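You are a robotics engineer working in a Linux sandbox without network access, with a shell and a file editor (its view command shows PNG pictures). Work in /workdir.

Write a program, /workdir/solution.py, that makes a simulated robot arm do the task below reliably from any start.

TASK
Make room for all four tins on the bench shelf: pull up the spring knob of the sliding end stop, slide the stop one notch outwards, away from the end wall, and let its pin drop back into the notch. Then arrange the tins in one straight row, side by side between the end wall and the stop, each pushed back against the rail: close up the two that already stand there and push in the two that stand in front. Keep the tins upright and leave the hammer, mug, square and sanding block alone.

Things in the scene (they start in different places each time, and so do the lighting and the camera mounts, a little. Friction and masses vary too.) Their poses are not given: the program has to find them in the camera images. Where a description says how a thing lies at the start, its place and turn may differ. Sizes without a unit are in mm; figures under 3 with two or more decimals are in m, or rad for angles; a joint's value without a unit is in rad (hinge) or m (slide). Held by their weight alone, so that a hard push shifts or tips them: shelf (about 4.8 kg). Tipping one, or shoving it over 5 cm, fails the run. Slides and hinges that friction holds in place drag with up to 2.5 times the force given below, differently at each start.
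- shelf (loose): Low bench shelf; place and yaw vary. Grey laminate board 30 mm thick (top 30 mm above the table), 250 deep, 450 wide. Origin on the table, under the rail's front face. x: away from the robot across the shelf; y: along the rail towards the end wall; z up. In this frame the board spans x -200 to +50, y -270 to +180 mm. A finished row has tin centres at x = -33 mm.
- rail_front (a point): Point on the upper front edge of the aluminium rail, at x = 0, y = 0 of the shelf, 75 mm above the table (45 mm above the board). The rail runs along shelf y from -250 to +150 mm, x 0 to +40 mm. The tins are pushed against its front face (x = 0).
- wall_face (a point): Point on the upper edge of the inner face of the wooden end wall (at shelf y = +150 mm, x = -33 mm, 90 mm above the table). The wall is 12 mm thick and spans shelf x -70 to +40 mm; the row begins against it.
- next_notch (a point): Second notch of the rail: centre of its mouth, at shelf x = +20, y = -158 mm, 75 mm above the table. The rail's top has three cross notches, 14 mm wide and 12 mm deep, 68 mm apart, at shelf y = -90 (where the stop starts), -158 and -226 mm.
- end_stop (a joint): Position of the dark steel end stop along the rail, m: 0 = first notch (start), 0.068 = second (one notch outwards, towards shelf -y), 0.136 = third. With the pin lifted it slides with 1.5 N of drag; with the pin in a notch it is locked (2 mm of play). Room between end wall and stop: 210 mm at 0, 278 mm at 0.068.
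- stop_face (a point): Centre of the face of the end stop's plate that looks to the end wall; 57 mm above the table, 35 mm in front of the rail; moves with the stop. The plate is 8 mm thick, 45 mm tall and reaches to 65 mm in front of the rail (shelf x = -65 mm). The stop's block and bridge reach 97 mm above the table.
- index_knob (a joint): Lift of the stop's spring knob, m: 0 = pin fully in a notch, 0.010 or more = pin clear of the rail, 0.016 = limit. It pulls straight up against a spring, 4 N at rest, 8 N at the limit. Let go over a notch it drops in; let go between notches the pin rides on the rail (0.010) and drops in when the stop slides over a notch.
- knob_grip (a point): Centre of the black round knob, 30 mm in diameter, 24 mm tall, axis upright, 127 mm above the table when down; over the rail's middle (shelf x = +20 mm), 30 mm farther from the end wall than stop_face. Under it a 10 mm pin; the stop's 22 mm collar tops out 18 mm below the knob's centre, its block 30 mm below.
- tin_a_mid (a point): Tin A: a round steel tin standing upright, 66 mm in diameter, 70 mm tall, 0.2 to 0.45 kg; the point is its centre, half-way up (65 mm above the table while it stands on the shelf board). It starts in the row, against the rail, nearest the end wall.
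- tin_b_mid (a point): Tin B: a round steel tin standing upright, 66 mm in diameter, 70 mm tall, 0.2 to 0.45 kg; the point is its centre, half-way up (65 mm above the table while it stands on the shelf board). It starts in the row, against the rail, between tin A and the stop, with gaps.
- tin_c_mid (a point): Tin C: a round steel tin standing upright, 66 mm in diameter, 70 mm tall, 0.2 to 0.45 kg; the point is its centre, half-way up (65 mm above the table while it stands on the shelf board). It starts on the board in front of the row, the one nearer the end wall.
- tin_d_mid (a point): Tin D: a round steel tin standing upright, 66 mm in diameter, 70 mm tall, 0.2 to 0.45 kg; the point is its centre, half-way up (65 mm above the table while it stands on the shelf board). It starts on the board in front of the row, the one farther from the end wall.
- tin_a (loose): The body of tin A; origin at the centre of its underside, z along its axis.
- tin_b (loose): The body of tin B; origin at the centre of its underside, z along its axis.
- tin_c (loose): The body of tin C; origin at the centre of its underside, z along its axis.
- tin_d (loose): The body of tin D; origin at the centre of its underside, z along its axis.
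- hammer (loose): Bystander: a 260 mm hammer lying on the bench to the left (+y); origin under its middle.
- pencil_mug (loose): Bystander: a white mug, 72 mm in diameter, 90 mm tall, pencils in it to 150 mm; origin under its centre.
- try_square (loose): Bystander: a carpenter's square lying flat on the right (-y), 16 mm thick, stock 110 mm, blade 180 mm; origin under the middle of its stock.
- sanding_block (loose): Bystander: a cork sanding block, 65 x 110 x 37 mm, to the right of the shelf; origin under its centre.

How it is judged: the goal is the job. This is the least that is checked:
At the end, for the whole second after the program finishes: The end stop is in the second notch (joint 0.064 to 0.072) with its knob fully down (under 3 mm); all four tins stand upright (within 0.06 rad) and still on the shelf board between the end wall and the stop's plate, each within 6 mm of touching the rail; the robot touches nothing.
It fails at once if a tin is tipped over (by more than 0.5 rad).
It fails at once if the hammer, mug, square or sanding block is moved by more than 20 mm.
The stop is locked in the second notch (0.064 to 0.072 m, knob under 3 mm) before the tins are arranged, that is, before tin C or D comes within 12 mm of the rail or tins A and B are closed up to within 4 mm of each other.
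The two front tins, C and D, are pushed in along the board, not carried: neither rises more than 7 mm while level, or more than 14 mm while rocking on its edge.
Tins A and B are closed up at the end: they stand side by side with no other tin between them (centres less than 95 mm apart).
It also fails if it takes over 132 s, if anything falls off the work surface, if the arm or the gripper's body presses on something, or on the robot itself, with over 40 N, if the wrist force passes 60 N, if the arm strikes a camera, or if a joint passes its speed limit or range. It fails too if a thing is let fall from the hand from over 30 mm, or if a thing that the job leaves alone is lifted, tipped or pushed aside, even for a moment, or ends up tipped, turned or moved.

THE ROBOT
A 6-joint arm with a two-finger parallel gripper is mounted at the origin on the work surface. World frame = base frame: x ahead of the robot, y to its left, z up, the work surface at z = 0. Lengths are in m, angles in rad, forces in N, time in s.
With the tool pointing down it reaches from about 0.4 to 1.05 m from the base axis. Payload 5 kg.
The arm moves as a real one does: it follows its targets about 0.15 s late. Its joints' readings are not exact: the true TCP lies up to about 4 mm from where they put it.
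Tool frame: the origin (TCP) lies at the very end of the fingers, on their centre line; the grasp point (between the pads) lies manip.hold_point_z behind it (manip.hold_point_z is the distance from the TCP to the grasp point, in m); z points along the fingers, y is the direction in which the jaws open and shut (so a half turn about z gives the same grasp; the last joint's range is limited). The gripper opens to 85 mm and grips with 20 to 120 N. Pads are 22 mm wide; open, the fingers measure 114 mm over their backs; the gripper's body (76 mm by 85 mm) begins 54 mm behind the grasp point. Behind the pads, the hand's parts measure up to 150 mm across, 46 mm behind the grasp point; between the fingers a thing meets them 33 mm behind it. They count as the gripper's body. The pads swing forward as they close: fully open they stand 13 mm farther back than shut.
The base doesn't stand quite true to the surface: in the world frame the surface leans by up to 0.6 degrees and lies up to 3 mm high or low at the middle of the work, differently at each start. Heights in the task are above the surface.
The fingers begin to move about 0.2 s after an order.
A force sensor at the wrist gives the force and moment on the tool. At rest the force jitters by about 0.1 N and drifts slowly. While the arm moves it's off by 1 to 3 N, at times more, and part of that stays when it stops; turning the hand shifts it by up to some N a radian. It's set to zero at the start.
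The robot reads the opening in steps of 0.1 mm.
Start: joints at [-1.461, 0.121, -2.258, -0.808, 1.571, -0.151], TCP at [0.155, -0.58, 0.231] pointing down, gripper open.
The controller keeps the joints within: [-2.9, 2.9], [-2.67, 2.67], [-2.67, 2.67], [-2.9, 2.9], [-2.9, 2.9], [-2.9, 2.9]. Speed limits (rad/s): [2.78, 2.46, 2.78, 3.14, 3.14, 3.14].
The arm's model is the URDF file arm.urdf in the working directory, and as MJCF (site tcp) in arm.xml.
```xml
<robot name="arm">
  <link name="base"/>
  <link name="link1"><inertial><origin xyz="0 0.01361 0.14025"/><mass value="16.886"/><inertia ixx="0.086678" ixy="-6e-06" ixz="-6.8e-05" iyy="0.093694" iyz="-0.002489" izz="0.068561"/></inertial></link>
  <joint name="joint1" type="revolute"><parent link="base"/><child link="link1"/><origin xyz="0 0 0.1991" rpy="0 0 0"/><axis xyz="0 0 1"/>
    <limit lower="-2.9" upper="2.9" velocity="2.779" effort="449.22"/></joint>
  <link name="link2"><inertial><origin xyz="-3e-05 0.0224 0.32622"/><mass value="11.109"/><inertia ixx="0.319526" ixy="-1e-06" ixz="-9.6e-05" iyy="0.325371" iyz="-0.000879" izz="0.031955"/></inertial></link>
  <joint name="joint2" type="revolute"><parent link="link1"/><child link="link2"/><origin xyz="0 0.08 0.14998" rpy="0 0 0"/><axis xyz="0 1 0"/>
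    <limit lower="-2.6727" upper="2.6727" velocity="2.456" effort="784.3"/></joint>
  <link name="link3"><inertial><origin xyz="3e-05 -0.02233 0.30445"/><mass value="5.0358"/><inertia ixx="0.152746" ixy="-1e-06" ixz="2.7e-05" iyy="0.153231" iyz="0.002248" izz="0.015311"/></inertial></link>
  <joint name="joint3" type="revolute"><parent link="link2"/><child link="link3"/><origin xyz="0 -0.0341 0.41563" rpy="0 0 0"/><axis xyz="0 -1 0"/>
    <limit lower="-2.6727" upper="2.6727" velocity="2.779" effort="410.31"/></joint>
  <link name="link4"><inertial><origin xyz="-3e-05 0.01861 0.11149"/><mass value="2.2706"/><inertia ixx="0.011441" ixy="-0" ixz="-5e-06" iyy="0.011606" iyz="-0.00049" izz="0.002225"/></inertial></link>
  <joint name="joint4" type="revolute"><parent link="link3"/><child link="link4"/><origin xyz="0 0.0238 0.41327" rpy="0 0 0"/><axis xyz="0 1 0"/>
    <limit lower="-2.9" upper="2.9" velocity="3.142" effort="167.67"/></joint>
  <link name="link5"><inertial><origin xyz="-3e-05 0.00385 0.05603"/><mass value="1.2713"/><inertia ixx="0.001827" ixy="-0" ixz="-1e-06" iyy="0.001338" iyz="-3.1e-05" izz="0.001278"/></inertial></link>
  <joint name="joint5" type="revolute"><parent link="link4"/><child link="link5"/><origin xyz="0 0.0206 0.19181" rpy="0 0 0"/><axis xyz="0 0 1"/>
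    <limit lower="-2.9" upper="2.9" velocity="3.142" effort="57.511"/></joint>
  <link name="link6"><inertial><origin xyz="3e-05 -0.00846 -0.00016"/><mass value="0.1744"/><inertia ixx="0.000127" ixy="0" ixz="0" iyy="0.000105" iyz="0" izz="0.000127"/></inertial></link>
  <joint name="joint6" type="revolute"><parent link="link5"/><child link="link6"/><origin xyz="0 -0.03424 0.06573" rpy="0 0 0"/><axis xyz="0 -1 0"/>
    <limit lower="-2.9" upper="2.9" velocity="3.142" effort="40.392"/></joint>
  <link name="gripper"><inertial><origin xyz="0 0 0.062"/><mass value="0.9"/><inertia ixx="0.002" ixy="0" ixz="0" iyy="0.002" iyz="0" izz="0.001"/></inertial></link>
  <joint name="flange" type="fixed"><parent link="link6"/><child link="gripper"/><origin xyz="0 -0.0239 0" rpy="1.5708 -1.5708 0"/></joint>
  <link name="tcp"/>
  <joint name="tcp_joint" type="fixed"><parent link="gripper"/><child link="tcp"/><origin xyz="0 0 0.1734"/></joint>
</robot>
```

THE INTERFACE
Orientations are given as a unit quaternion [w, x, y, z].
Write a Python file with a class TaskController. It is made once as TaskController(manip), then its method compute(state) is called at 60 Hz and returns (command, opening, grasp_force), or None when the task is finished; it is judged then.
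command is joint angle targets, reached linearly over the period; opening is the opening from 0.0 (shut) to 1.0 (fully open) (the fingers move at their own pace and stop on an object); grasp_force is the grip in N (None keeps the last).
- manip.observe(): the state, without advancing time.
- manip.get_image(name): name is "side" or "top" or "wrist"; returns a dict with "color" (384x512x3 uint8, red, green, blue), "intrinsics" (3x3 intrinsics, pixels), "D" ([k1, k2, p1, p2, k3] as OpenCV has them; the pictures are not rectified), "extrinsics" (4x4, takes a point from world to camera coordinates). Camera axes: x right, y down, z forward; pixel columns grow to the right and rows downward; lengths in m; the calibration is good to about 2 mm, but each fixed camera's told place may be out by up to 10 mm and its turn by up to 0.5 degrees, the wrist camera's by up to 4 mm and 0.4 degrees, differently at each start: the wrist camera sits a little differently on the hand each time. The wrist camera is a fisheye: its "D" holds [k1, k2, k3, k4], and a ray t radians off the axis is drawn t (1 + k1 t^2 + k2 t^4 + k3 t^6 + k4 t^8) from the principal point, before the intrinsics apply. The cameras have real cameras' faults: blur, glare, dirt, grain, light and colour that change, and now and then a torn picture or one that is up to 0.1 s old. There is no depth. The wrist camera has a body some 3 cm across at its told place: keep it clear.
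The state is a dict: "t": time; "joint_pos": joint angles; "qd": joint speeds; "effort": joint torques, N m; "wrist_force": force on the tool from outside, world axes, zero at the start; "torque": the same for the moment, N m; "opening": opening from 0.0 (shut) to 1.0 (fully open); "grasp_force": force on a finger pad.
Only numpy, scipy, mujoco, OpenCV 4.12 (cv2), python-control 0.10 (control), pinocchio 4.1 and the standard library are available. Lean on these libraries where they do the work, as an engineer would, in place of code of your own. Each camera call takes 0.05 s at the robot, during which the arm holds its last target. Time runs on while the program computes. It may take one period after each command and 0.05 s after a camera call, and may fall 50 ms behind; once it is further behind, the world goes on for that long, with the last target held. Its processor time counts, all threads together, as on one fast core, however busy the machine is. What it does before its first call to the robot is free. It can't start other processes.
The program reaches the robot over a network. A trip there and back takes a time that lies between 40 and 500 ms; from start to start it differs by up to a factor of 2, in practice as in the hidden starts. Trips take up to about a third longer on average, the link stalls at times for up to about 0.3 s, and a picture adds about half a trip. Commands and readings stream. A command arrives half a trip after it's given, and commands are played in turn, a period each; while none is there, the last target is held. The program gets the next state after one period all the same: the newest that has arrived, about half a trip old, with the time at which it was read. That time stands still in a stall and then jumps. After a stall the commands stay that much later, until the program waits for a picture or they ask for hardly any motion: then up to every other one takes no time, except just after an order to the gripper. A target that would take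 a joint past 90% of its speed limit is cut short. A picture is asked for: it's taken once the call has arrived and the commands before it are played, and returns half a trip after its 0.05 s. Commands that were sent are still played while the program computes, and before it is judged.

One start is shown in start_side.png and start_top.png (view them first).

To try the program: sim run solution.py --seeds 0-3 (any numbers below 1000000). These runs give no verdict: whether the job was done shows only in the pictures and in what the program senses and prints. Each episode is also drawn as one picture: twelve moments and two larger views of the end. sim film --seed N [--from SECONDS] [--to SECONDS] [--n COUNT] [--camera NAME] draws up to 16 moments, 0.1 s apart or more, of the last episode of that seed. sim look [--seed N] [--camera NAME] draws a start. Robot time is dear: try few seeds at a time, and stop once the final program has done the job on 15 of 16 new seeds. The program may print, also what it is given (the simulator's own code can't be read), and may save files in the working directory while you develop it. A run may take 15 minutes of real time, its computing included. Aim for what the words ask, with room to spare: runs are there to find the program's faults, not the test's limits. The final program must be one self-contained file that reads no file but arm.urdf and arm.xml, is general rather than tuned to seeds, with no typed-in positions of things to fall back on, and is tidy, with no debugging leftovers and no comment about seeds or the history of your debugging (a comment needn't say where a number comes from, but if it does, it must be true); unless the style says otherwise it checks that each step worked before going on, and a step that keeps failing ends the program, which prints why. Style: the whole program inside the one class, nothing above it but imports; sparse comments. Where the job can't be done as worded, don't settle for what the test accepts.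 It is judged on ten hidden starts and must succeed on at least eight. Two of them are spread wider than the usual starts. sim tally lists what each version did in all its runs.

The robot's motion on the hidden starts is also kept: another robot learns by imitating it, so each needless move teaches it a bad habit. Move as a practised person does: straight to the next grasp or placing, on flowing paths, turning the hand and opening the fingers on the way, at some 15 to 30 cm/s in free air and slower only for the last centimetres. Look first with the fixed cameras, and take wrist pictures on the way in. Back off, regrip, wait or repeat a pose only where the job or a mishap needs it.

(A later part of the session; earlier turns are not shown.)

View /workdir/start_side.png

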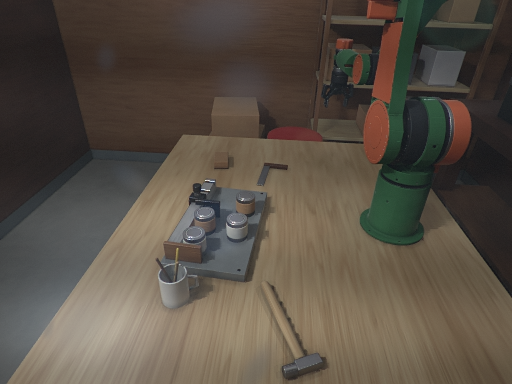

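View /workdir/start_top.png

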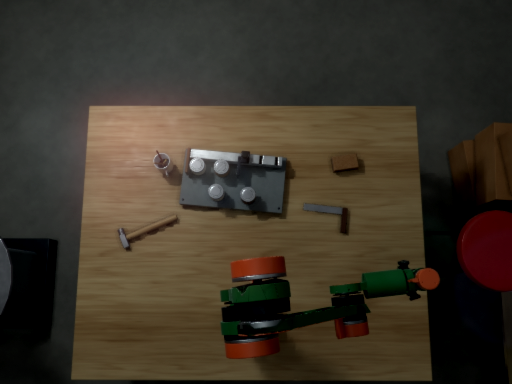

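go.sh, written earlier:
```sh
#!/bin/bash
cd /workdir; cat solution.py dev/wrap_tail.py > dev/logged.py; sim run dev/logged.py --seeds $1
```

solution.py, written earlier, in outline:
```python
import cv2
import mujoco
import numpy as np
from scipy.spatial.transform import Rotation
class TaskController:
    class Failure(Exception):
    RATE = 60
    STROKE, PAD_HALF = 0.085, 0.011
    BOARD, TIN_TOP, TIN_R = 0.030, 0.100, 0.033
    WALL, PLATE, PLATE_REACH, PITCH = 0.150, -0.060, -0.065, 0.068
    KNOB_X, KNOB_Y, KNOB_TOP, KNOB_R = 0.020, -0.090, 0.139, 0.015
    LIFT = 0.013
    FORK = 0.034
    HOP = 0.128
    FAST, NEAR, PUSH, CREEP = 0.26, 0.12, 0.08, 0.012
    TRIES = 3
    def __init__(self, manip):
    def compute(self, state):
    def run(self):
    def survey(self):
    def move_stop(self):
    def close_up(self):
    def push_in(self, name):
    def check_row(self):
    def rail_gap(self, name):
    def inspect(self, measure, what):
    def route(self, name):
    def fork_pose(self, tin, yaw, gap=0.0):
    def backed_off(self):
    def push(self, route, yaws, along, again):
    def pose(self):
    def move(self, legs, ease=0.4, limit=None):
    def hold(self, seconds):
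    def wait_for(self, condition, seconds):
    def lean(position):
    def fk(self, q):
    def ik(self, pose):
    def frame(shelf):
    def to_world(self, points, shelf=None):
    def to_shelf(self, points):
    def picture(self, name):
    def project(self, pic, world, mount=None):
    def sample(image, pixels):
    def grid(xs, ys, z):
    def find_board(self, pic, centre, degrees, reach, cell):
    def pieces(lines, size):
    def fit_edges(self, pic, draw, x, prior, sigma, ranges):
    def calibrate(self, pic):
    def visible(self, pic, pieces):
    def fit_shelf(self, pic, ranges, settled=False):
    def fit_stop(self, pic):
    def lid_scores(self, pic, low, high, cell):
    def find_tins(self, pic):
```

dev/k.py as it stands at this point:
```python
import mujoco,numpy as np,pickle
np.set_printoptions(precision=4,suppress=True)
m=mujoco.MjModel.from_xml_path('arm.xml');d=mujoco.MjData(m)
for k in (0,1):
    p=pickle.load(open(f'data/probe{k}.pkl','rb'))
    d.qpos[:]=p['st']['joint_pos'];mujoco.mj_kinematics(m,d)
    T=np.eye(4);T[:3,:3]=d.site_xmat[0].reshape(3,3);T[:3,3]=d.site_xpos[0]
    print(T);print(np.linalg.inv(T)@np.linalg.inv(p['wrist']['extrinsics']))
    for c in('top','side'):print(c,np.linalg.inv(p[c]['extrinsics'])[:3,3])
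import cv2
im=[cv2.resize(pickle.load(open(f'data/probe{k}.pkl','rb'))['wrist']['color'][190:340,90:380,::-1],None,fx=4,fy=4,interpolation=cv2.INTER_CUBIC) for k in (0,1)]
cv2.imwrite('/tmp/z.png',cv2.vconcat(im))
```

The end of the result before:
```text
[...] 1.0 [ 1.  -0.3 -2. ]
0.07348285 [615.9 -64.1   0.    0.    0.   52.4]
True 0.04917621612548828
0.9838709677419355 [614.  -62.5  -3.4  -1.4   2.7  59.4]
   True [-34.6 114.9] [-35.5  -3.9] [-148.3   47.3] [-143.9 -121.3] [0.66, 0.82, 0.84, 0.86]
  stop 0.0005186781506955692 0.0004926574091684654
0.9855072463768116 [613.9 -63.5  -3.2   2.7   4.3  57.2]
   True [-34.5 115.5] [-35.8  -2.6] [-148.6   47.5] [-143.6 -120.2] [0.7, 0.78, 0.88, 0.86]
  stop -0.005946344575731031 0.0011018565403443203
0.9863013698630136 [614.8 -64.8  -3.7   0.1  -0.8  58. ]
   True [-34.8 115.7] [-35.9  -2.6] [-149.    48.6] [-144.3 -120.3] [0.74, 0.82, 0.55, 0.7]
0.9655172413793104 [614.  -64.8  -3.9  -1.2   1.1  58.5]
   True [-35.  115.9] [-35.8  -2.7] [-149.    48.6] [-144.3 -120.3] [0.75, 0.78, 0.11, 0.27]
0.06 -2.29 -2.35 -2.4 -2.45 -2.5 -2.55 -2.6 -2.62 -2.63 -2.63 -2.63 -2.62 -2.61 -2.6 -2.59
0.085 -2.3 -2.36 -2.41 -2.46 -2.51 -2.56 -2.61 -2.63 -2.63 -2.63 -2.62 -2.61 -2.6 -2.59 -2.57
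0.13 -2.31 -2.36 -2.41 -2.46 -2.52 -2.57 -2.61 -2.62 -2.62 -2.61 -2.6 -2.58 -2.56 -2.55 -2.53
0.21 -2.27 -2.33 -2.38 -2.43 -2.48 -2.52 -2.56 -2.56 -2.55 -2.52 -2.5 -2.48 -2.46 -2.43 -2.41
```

```bash
cd /workdir; dev/go.sh 9
```

```text
seed 9: ran (26.88 s, 0.1 s of it while the program computed)
  peaks (forces smoothed over 0.04 s; joint_speed as a share of its limit): {'wrist_N': 40.38, 'joint_speed': 0.61}
  printed:
      0.52 board 0.198 [623.  -56.3   0.    0.    0.   52.4]
      4.20 mount [ 0.8 -0.5 -1.9] 1.0
      4.20 board 0.076 [615.9 -64.1   0.    0.    0.   52.4]
      4.20 shelf [614.7 -63.3  -3.   -2.    3.7  56.5] 0.88 F [-1.   0.5 -0.2]
      4.25 shelf [614.5 -63.3  -3.   -1.1   2.9  58.2] 1.0 F [-1.   0.3 -0.1]
      4.25 tins True A[-34.4 115.2] B[-35.5  -3.5] C[-148.3   47.9] D[-143.8 -120.9]
      9.89 shelf [614.4 -63.5  -3.    0.2   4.4  57.8] 0.99 F [-0.9  0.2 -0. ]
      9.89 stop 69.3 -0.004867618049912965
     13.62 shelf [613.2 -65.   -3.6  -0.2   3.3  54.1] 0.97 F [-7.5 -9.8  5.6]
     13.62 tins True A[-34.2 117.7] B[-32.6  52. ]
     19.29 shelf [613.5 -64.9  -4.   -1.7   4.   55.7] 0.95 F [-2.9 -0.6  1.9]
     19.29 tins True A[-35.4 118.7] B[-33.5  52.6] C[-33.9 -16.4]
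     24.12 shelf [613.6 -64.5  -3.5  -3.    4.   54.7] 0.9 F [-4.6 -0.8  3.5]
     24.12 tins True A[-35.4 118.4] B[-33.6  51.6] C[-33.2 -15.8] D[-33.2 -85.1]
    Done: the stop is in the second notch and the four tins stand in a row.
    saved 0
seed 9 drawn, picture: /workdir/pics/film_5_9.png
1 run
```

View /workdir/pics/film_5_9.png

```bash
cd /workdir; python -c "import matplotlib" ; cat > dev/plot.py <<'E'
import sys,pickle,cv2,numpy as np
sys.path.insert(0,'.');from solution import TaskController as T
log,pics=pickle.load(open(f'data/run{int(sys.argv[1]):03d}.pkl','rb'));v=T(None)
a,b=(float(sys.argv[2]),float(sys.argv[3])) if len(sys.argv)>2 else (0,99)
v.shelf=pics[2]['before']['shelf']
log=[l for l in log if a<=l['st']['t']<=b]
t=np.array([l['st']['t'] for l in log]);R=v.frame(v.shelf)
act=np.array([v.to_shelf(v.fk(l['st']['joint_pos'])[0]) for l in log])*1000;cmd=np.array([v.to_shelf(l['wp'][:3]) for l in log])*1000
F=np.array([l['st']['wrist_force']@R for l in log]);G=np.array([[l['st']['opening']*85,l['st']['grasp_force'],l['op']*85] for l in log])
sp=np.r_[0,np.linalg.norm(np.diff(cmd,axis=0),axis=1)*60]
P=[('x',np.c_[act[:,0],cmd[:,0]]),('y',np.c_[act[:,1],cmd[:,1]]),('z',np.c_[act[:,2],cmd[:,2]]),('F',F),('grip',G),('speed',sp[:,None])]
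W,H=1700,230;im=np.full((H*len(P),W+80,3),255,'u1');C=[(0,0,220),(0,150,0),(220,0,0)]
for i,(n,Y) in enumerate(P):
    lo,hi=Y.min(),Y.max()+1e-6;X=lambda t_:70+(t_-t[0])/(t[-1]-t[0])*W;Yp=lambda y:i*H+H-15-(y-lo)/(hi-lo)*(H-30)
    for y in np.linspace(lo,hi,6):cv2.line(im,(70,int(Yp(y))),(W+70,int(Yp(y))),(225,)*3);cv2.putText(im,f'{y:.1f}',(2,int(Yp(y))+4),0,.45,(0,0,0))
    for s in np.arange(np.ceil(t[0]),t[-1],1 if t[-1]-t[0]>9 else .5):cv2.line(im,(int(X(s)),i*H),(int(X(s)),i*H+H),(225,)*3);cv2.putText(im,f'{s:g}',(int(X(s)),i*H+H-2),0,.4,(0,0,0))
    for j in range(Y.shape[1]):cv2.polylines(im,[np.c_[X(t),Yp(Y[:,j])].astype('i4')],False,C[j],1,cv2.LINE_AA)
    cv2.putText(im,n,(80,i*H+25),0,.7,(0,0,0))
cv2.imwrite('/tmp/z.png',im)
cv2.imwrite('/tmp/w.png',cv2.hconcat([cv2.resize(p['color'][20:300,110:410,::-1],None,fx=1.3,fy=1.3) for p in pics if p['name']=='wrist'][:6]))
E
python dev/plot.py 0
```

View /tmp/z.png

View /tmp/w.png

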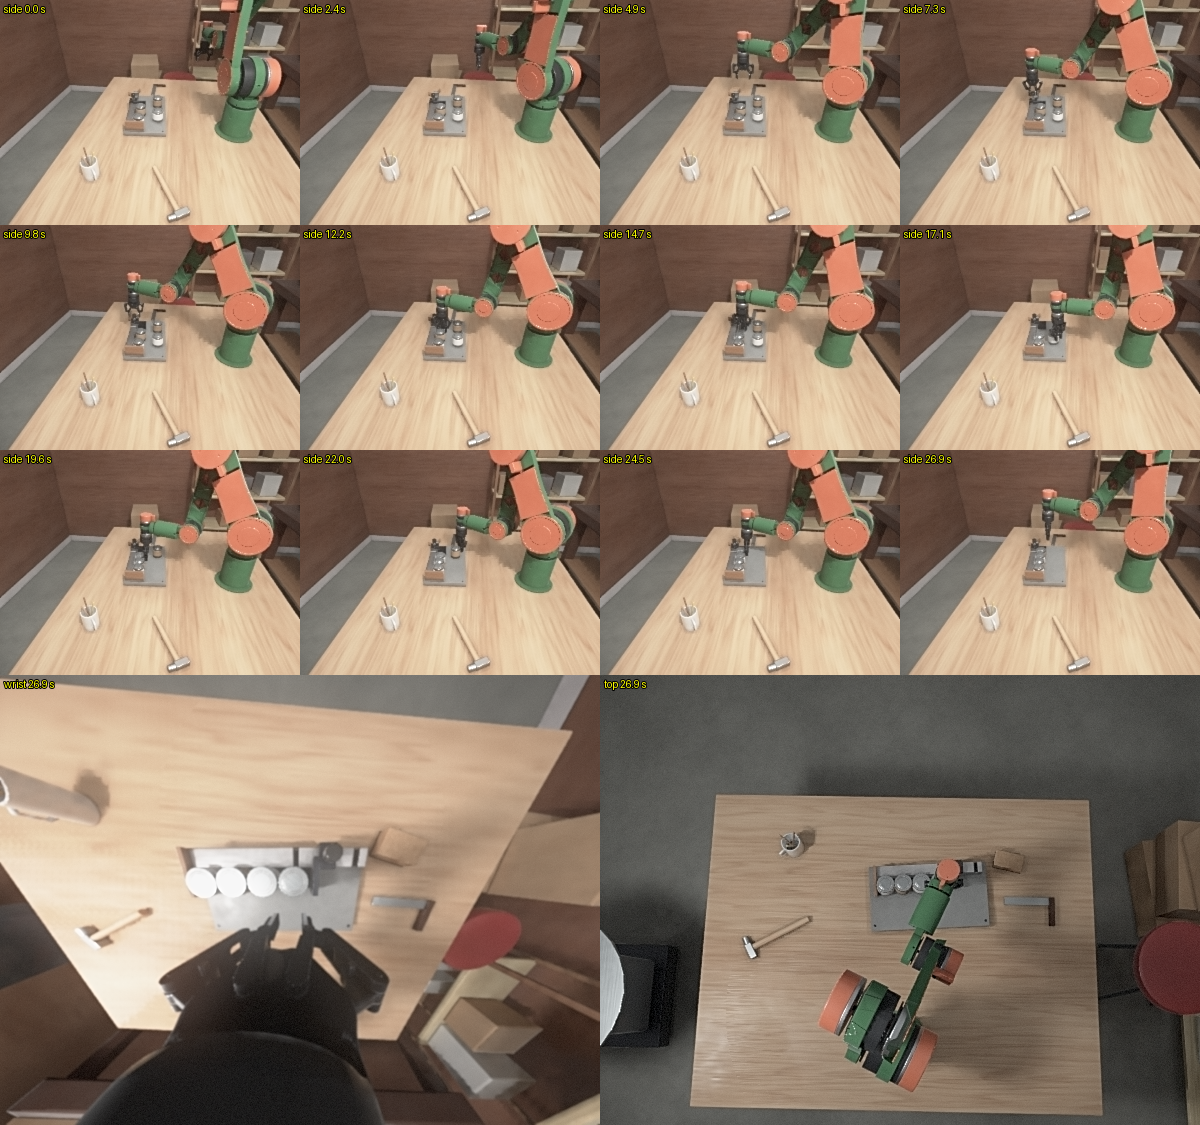

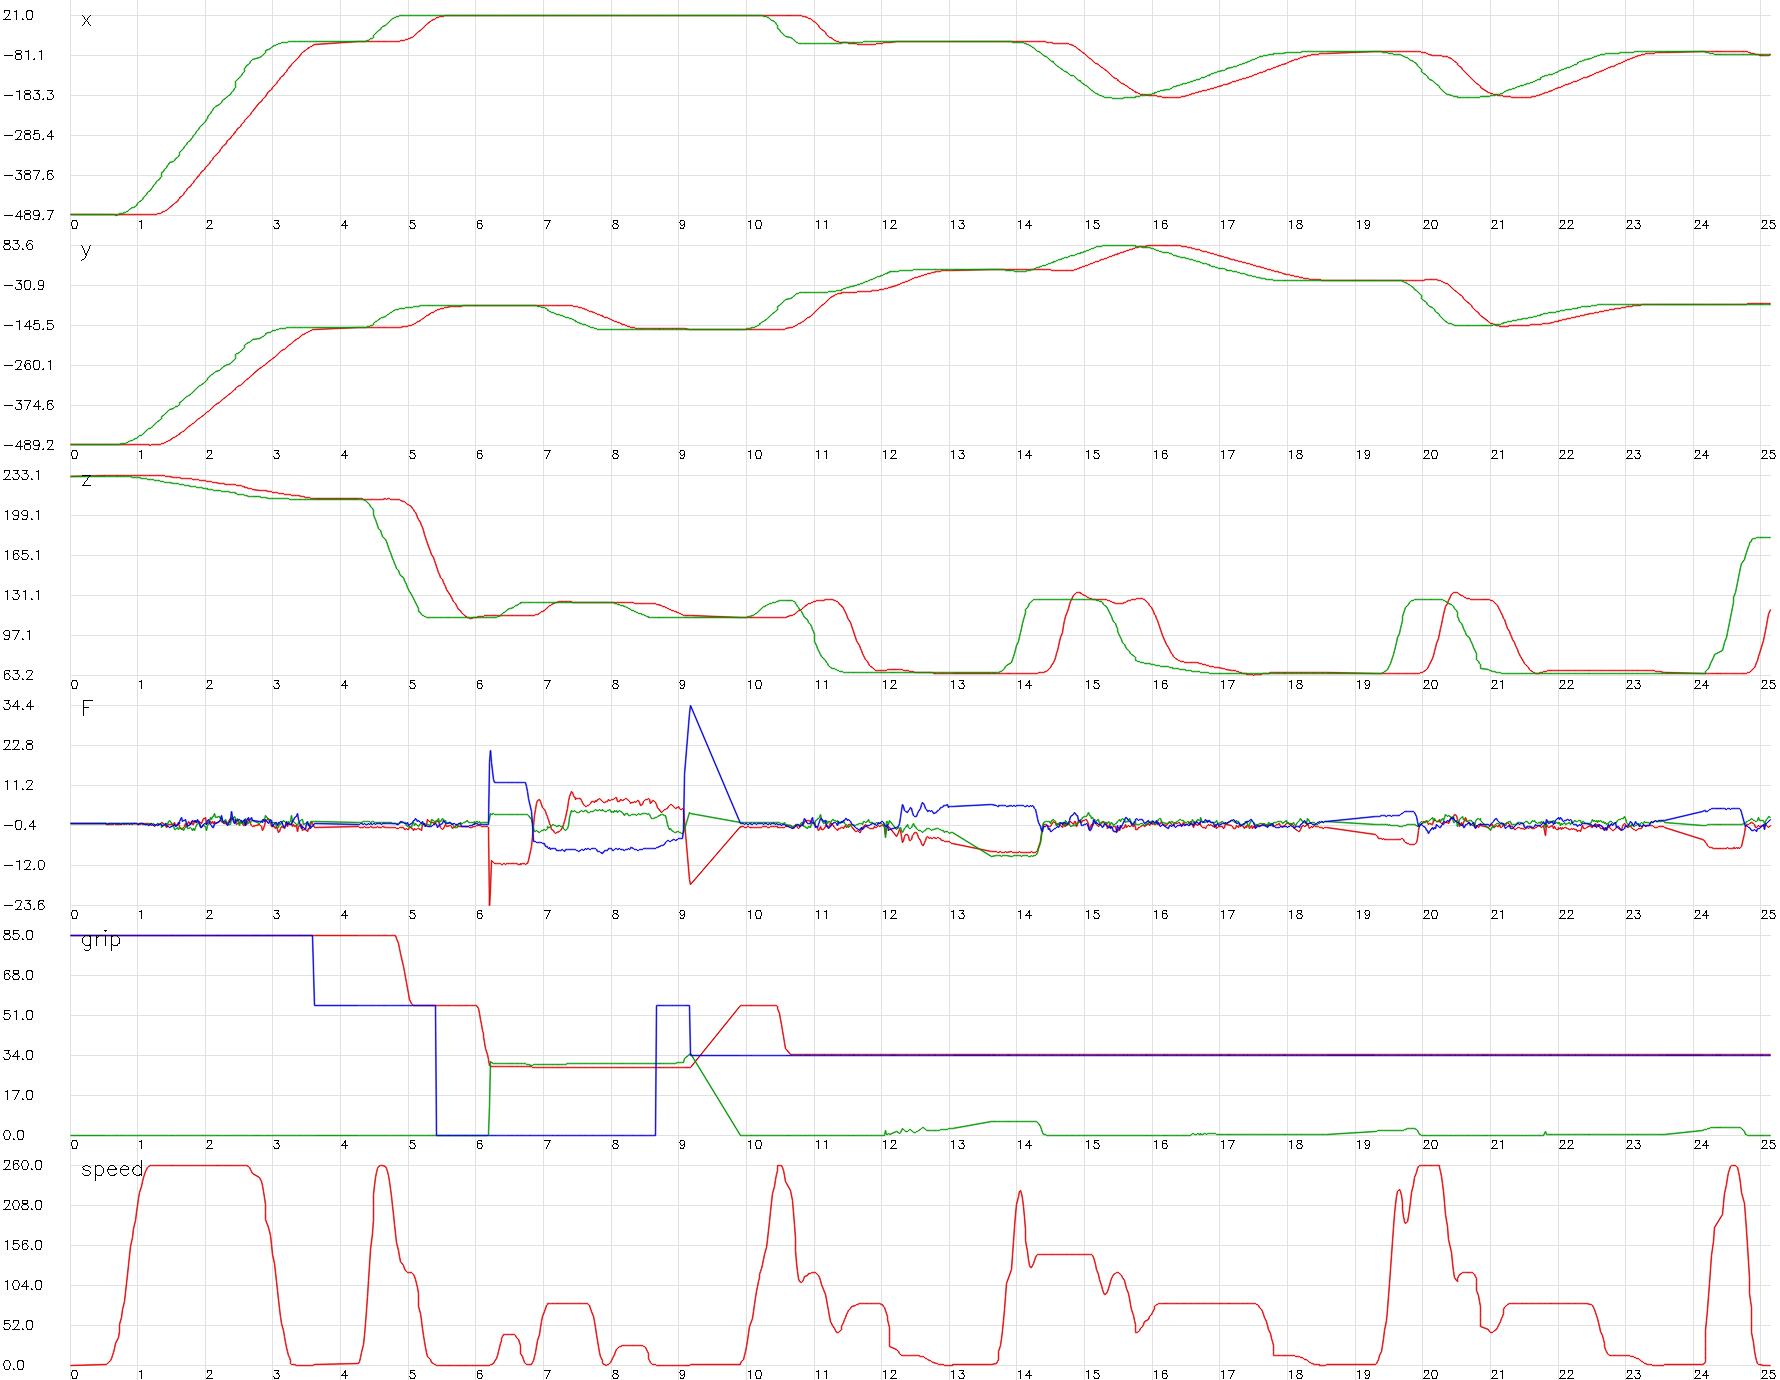

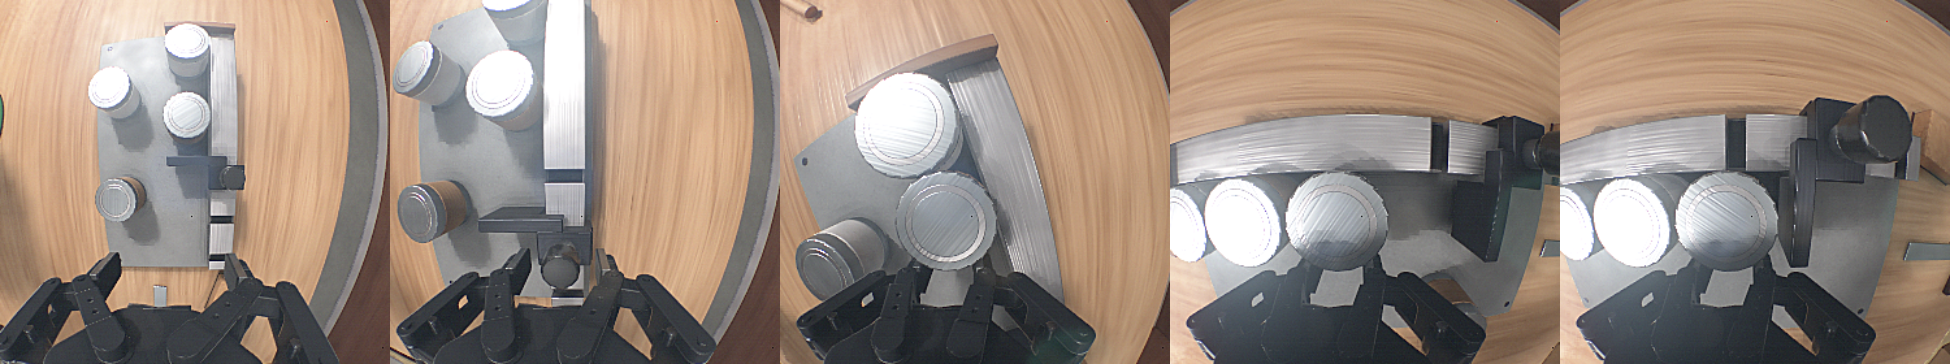

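```bash
cd /workdir; python - <<'E'
import sys,pickle,cv2,numpy as np
sys.path.insert(0,'.');from solution import TaskController as T
np.set_printoptions(precision=1,suppress=True,linewidth=200)
log,pics=pickle.load(open('data/run000.pkl','rb'));v=T(None);v.shelf=pics[2]['before']['shelf'];R=v.frame(v.shelf)
for l in log[::3]:
    s=l['st']
    if 5.2<s['t']<10 or 11.5<s['t']<13.9: print(f"{s['t']:.2f}",v.to_shelf(l['wp'][:3])*1000,v.to_shelf(v.fk(s['joint_pos'])[0])*1000,s['wrist_force']@R,round(s['opening']*85,1),round(s['grasp_force'],1))
p=pics[2];cv2.imwrite('/tmp/w.png',cv2.resize(p['color'][160:270,190:300,::-1],None,fx=9,fy=9,interpolation=cv2.INTER_CUBIC))
E
```

View /tmp/w.png

```text
5.24 [ 20.  -90.2 113. ] [  -8.9 -123.7  182.9] [-0.6 -0.   0.2] 55.0 0.0
5.29 [ 20.  -90.  112.2] [  -1.2 -117.1  174.8] [ 1.1 -0.2 -0.8] 55.0 0.0
5.37 [ 20. -90. 112.] [   8.5 -108.3  162.7] [ 0.4  1.  -0.2] 55.0 0.0
5.42 [ 20. -90. 112.] [  13.3 -103.6  155.2] [ 0.8  0.9 -0.4] 55.0 0.0
5.43 [ 20. -90. 112.] [  14.6 -102.2  152.8] [ 0.6  1.1 -1. ] 55.0 0.0
5.48 [ 20. -90. 112.] [ 17.3 -98.9 146.1] [-1.   0.6 -0.3] 55.0 0.0
5.53 [ 20. -90. 112.] [ 18.8 -96.5 139.9] [-0.9  0.6  0.8] 55.0 0.0
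5.62 [ 20. -90. 112.] [ 20.5 -93.9 130.5] [-0.6  0.4  0.3] 55.0 0.0
5.67 [ 20. -90. 112.] [ 21.  -93.  125.9] [-1.2 -0.5 -0. ] 55.0 0.0
5.70 [ 20. -90. 112.] [ 21.  -92.6 123.6] [-0.9 -1.1 -0.3] 55.0 0.0
5.75 [ 20. -90. 112.] [ 20.6 -91.7 119.2] [-0.7 -0.3 -0. ] 55.0 0.0
5.80 [ 20. -90. 112.] [ 20.  -91.  115.5] [-0.9  0.1 -0.8] 55.0 0.0
5.88 [ 20. -90. 112.] [ 19.3 -90.2 112.1] [-0.9  0.9 -0.8] 55.0 0.0
5.92 [ 20. -90. 112.] [ 19.3 -90.1 111.5] [-1.1  0.4 -0.5] 55.0 0.0
5.97 [ 20. -90. 112.] [ 19.7 -90.2 111.9] [-0.7  0.5 -0.1] 55.0 0.0
6.02 [ 20. -90. 112.] [ 19.9 -90.3 112.4] [-0.6  0.5 -0. ] 55.0 0.0
6.07 [ 20. -90. 112.] [ 20.2 -90.4 112.9] [-0.6  0.2 -0.3] 49.2 0.0
6.11 [ 20. -90. 112.] [ 20.3 -90.4 113.2] [-0.9  0.3 -0.1] 43.1 0.0
6.15 [ 20. -90. 112.] [ 20.4 -90.4 113.4] [-0.9  0.3 -0.1] 36.9 0.0
6.20 [ 20. -90. 112.] [ 20.4 -90.5 113.4] [-23.6   1.5  17.8] 29.5 12.1
6.27 [ 20.  -90.  112.1] [ 20.5 -90.6 113.6] [-11.3   2.9  12.7] 29.0 30.3
6.32 [ 20.  -90.  112.5] [ 20.5 -90.6 113.6] [-11.6   2.7  12. ] 29.0 30.2
6.37 [ 20.  -90.  113.6] [ 20.5 -90.6 113.6] [-11.6   2.7  12. ] 29.0 30.2
6.39 [ 20.  -90.  115.4] [ 20.5 -90.6 113.6] [-11.7   2.7  12.1] 29.0 30.2
6.44 [ 20.  -90.  117.3] [ 20.5 -90.6 113.6] [-11.7   2.6  12.1] 29.0 30.2
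6.49 [ 20.  -90.  119.3] [ 20.5 -90.6 113.6] [-11.6   2.7  12.1] 29.0 30.2
6.58 [ 20.  -90.  121.3] [ 20.5 -90.6 113.6] [-11.6   2.7  12.1] 29.0 30.2
6.62 [ 20.  -90.  123.1] [ 20.5 -90.6 113.6] [-11.7   2.7  12. ] 29.0 30.2
6.66 [ 20.  -90.  124.4] [ 20.5 -90.6 113.6] [-11.7   2.6  12. ] 29.0 30.2
6.70 [ 20.  -90.  124.9] [ 20.5 -90.6 113.6] [-11.6   2.7  12.1] 29.0 30.2
6.75 [ 20. -90. 125.] [ 20.5 -90.6 113.6] [-11.6   2.7  10.7] 29.0 30.1
6.82 [ 20. -90. 125.] [ 20.4 -90.6 113.7] [-6.6  1.2  3.4] 29.0 29.5
6.87 [ 20.  -90.4 125. ] [ 20.1 -90.4 114. ] [ 2.3 -2.3 -5.2] 28.8 30.0
6.92 [ 20.  -91.6 125. ] [ 20.  -90.4 114.9] [ 6.8 -2.1 -5.3] 28.8 30.0
6.97 [ 20. -94. 125.] [ 20.  -90.3 116.8] [ 5.5 -1.9 -5.5] 28.8 30.0
7.03 [ 20.  -97.4 125. ] [ 20.1 -90.3 118.9] [ 3.7 -2.  -6.7] 28.8 30.0
7.07 [  20.  -101.3  125. ] [ 20.2 -90.3 120.8] [ 1.8 -0.8 -6.8] 28.8 30.0
7.08 [  20.  -105.3  125. ] [ 20.2 -90.3 121.1] [ 1.2 -1.1 -7. ] 28.8 30.0
7.12 [  20.  -109.3  125. ] [ 20.3 -90.4 123.2] [-1.6 -0.6 -7.3] 28.8 30.1
7.17 [  20.  -113.3  125. ] [ 20.3 -90.4 124.7] [-2.8 -0.6 -7.3] 28.8 30.1
7.26 [  20.  -117.3  125. ] [ 20.3 -90.4 126. ] [-1.9 -0.7 -7.7] 28.8 30.1
7.31 [  20.  -121.3  125. ] [ 20.2 -90.3 125.9] [ 0.7 -1.7 -7.9] 28.8 30.2
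7.38 [  20.  -125.3  125. ] [ 20.  -90.4 125.5] [ 6.6 -0.4 -7.6] 28.8 30.2
7.42 [  20.  -129.3  125. ] [ 19.9 -90.8 125.1] [ 9.   3.7 -7.5] 28.8 30.3
7.47 [  20.  -133.3  125. ] [ 19.8 -92.  124.8] [ 7.5  3.6 -7.5] 28.8 30.3
7.51 [  20.  -137.3  125. ] [ 19.7 -93.9 124.6] [ 7.5  3.2 -7.8] 28.8 30.3
7.56 [  20.  -141.3  125. ] [ 19.7 -96.8 124.5] [ 6.6  3.8 -7.4] 28.8 30.3
7.62 [  20.  -145.3  125. ] [  19.7 -100.8  124.5] [ 5.1  3.9 -7.3] 28.8 30.3
7.67 [  20.  -149.3  125. ] [  19.8 -104.3  124.5] [ 5.3  3.3 -7. ] 28.8 30.3
7.72 [  20. -153.  125.] [  19.8 -107.9  124.5] [ 6.4  3.6 -7.2] 28.8 30.3
7.77 [  20.  -155.8  125. ] [  19.8 -111.6  124.5] [ 6.6  4.  -7.3] 28.8 30.3
7.82 [  20.  -157.4  125. ] [  19.8 -115.5  124.5] [ 7.1  3.9 -8. ] 28.8 30.3
7.87 [  20.  -157.9  125. ] [  19.8 -119.5  124.5] [ 6.5  3.8 -8.7] 28.8 30.3
7.91 [  20. -158.  125.] [  19.8 -122.8  124.5] [ 6.3  3.4 -7.8] 28.8 30.3
7.96 [  20. -158.  125.] [  19.8 -126.8  124.5] [ 6.9  3.8 -7.3] 28.8 30.3
8.01 [  20.  -158.   124.8] [  19.8 -130.8  124.4] [ 6.9  3.4 -7.3] 28.8 30.3
8.05 [  20.  -158.   124.3] [  19.8 -134.1  124.4] [ 7.4  3.8 -7.6] 28.8 30.3
8.10 [  20.  -158.   123.3] [  19.8 -138.1  124.4] [ 6.6  3.3 -7.4] 28.8 30.3
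8.18 [  20.  -158.   122.1] [  19.9 -144.   124.4] [ 6.6  3.1 -7.6] 28.8 30.3
8.22 [  20.  -158.   120.8] [  19.9 -147.7  124.4] [ 7.2  3.  -7.5] 28.8 30.3
8.28 [  20.  -158.   119.6] [  19.9 -150.9  124.4] [ 6.3  2.4 -7.4] 28.8 30.3
8.31 [  20.  -158.   118.3] [  19.9 -152.6  124.4] [ 6.2  2.7 -6.8] 28.8 30.3
8.36 [  20.  -158.   117.1] [  19.9 -154.4  124.3] [ 6.3  2.7 -7.4] 28.8 30.3
8.41 [  20.  -158.   115.8] [  19.9 -155.4  124.3] [ 6.8  2.9 -7.6] 28.8 30.3
8.46 [  20.  -158.   114.6] [  19.8 -155.8  124.2] [ 5.7  2.9 -7.6] 28.8 30.3
8.51 [  20.  -158.   113.4] [  19.8 -155.9  124.2] [ 7.1  2.9 -7.2] 28.8 30.3
8.56 [  20.  -158.   112.5] [  19.8 -155.9  124.2] [ 7.3  2.8 -7.2] 28.8 30.3
8.57 [  20.  -158.   112.1] [  19.8 -155.9  124.2] [ 6.9  2.6 -7.2] 28.8 30.3
8.62 [  20. -158.  112.] [  19.7 -155.9  123.9] [ 6.8  1.5 -7.1] 28.8 30.3
8.67 [  20. -158.  112.] [  19.7 -155.9  123.4] [ 5.5  1.9 -7. ] 28.8 30.4
8.77 [  20. -158.  112.] [  19.8 -155.9  121.6] [ 3.6  2.6 -6.3] 28.8 30.4
8.82 [  20. -158.  112.] [  19.8 -155.9  120.4] [ 4.5  1.2 -5. ] 28.8 30.5
8.83 [  20. -158.  112.] [  19.8 -155.9  119.9] [ 4.4 -0.1 -4.7] 28.8 30.6
8.87 [  20. -158.  112.] [  19.8 -156.   119.1] [ 5.2 -1.7 -5.1] 28.8 30.6
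8.92 [  20. -158.  112.] [  19.8 -156.1  117.8] [ 5.1 -2.3 -4.5] 28.8 30.6
8.97 [  20. -158.  112.] [  19.7 -156.2  116.3] [ 4.8 -2.4 -4.6] 28.8 30.6
9.03 [  20. -158.  112.] [  19.7 -156.3  115. ] [ 4.2 -2.5 -4.3] 28.8 30.6
9.07 [  20. -158.  112.] [  19.7 -156.4  113.9] [ 4.1 -2.5 -1.8] 28.8 30.9
9.18 [  20. -158.  112.] [  20.4 -157.3  113.4] [-17.6   3.   34.4] 28.8 34.6
9.93 [  20.  -157.9  112. ] [  19.7 -157.7  111.7] [-0.9  0.3  0. ] 55.0 0.0
9.98 [  20.  -157.3  112.3] [  19.7 -157.8  111.7] [-1.   0.4 -0. ] 55.0 0.0
11.55 [-48.6 -34.5  65.1] [-51.  -51.9 105.4] [-0.8 -0.1  0.1] 34.1 0.0
11.65 [-48.3 -30.6  65.1] [-53.2 -50.9  90.4] [-2.  -0.4 -1.3] 34.1 0.0
11.70 [-48.1 -26.7  65.1] [-54.1 -50.4  83.6] [-1.5  0.1 -1.2] 34.1 0.0
11.75 [-47.8 -22.7  65.1] [-54.6 -49.8  77.7] [-0.5  0.7 -0.9] 34.1 0.0
11.80 [-47.6 -18.7  65.1] [-54.6 -49.1  73. ] [-1.1  1.4 -0.6] 34.1 0.0
11.86 [-47.4 -14.7  65.1] [-54.  -48.1  69.2] [-1.3  0.3 -0. ] 34.1 0.0
11.91 [-47.2 -10.7  65.1] [-53.1 -47.   67.4] [-1.2  0.2 -0.1] 34.1 0.0
11.96 [-47.   -6.7  65.1] [-51.9 -45.6  66.7] [-0.5  0.1  0.3] 34.1 0.0
12.01 [-46.8  -2.7  65.1] [-50.6 -43.8  66.7] [-0.6 -0.2  0.6] 34.1 0.0
12.06 [-46.6   0.9  65.1] [-49.4 -41.4  67.1] [-3.1 -3.9 -0.7] 34.1 1.9
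12.09 [-46.5   4.1  65.1] [-48.6 -39.6  67.4] [-1.1  0.6 -0.2] 34.1 0.0
12.12 [-46.4   6.5  65.1] [-48.1 -38.1  67.6] [-1.2  1.  -1.6] 34.1 0.2
12.12 [-46.3   8.1  65.1] [-48.1 -38.1  67.6] [-1.2  1.  -1.6] 34.1 0.2
12.24 [-46.3   9.1  65.1] [-46.1 -30.2  68. ] [-2.5 -1.2 -0.9] 34.1 1.0
12.29 [-46.3   9.8  65.1] [-46.  -26.4  67.7] [-3.7 -2.1  4. ] 34.1 1.8
12.34 [-46.3  10.4  65.1] [-46.2 -22.5  67.2] [-3.8 -1.3  3.8] 34.1 1.9
12.39 [-46.3  11.   65.1] [-46.5 -18.4  66.6] [-3.7 -1.   3.8] 34.1 1.8
12.44 [-46.3  11.6  65.1] [-46.8 -14.3  66. ] [-4.5 -1.1  4.3] 34.1 2.1
12.49 [-46.3  12.2  65.1] [-46.9 -10.8  65.6] [-2.6 -0.9  2.2] 34.1 1.3
12.53 [-46.3  12.8  65.1] [-46.9  -8.1  65.5] [-3.1 -1.5  3. ] 34.1 1.6
12.58 [-46.3  13.4  65.1] [-46.7  -4.9  65.3] [-5.6 -2.2  5.5] 34.1 2.8
12.63 [-46.3  13.9  65.1] [-46.6  -1.7  65.3] [-5.5 -2.   5.3] 34.1 2.9
12.68 [-46.3  14.3  65.1] [-46.5   1.5  65.1] [-3.8 -1.4  3.7] 34.1 2.0
12.73 [-46.3  14.6  65.1] [-46.4   4.3  64.9] [-4.4 -2.1  3.8] 34.1 2.1
12.81 [-46.3  14.8  65.1] [-46.4   7.3  64.8] [-4.4 -1.4  3.3] 34.1 1.9
12.86 [-46.3  14.8  65.1] [-46.5   8.6  64.7] [-4.2 -1.6  4.3] 34.1 2.0
12.91 [-46.3  14.8  65.1] [-46.4   9.5  64.6] [-4.9 -2.   5.1] 34.1 2.3
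12.95 [-46.3  14.8  65.1] [-46.4  10.   64.7] [-5.2 -2.2  5.3] 34.1 2.5
13.00 [-46.3  14.8  65.1] [-46.4  10.6  64.6] [-5.3 -2.7  5. ] 34.1 2.7
13.04 [-46.3  14.8  65.1] [-46.5  11.   64.6] [-5.7 -2.7  5. ] 34.1 2.9
13.62 [-46.3  14.8  65.1] [-46.6  13.8  64.7] [-8.1 -9.4  5.6] 34.1 5.9
13.72 [-46.3  14.6  65.2] [-46.6  13.8  64.7] [-8.3 -9.3  5.1] 34.1 5.9
13.75 [-46.6  13.9  65.8] [-46.6  13.8  64.7] [-8.2 -9.3  5.2] 34.1 5.9
13.80 [-47.1  12.6  67.6] [-46.6  13.8  64.7] [-8.3 -9.3  5.2] 34.1 5.9
13.85 [-47.7  10.9  71.6] [-46.6  13.8  64.7] [-8.2 -9.3  5.1] 34.1 5.9
```

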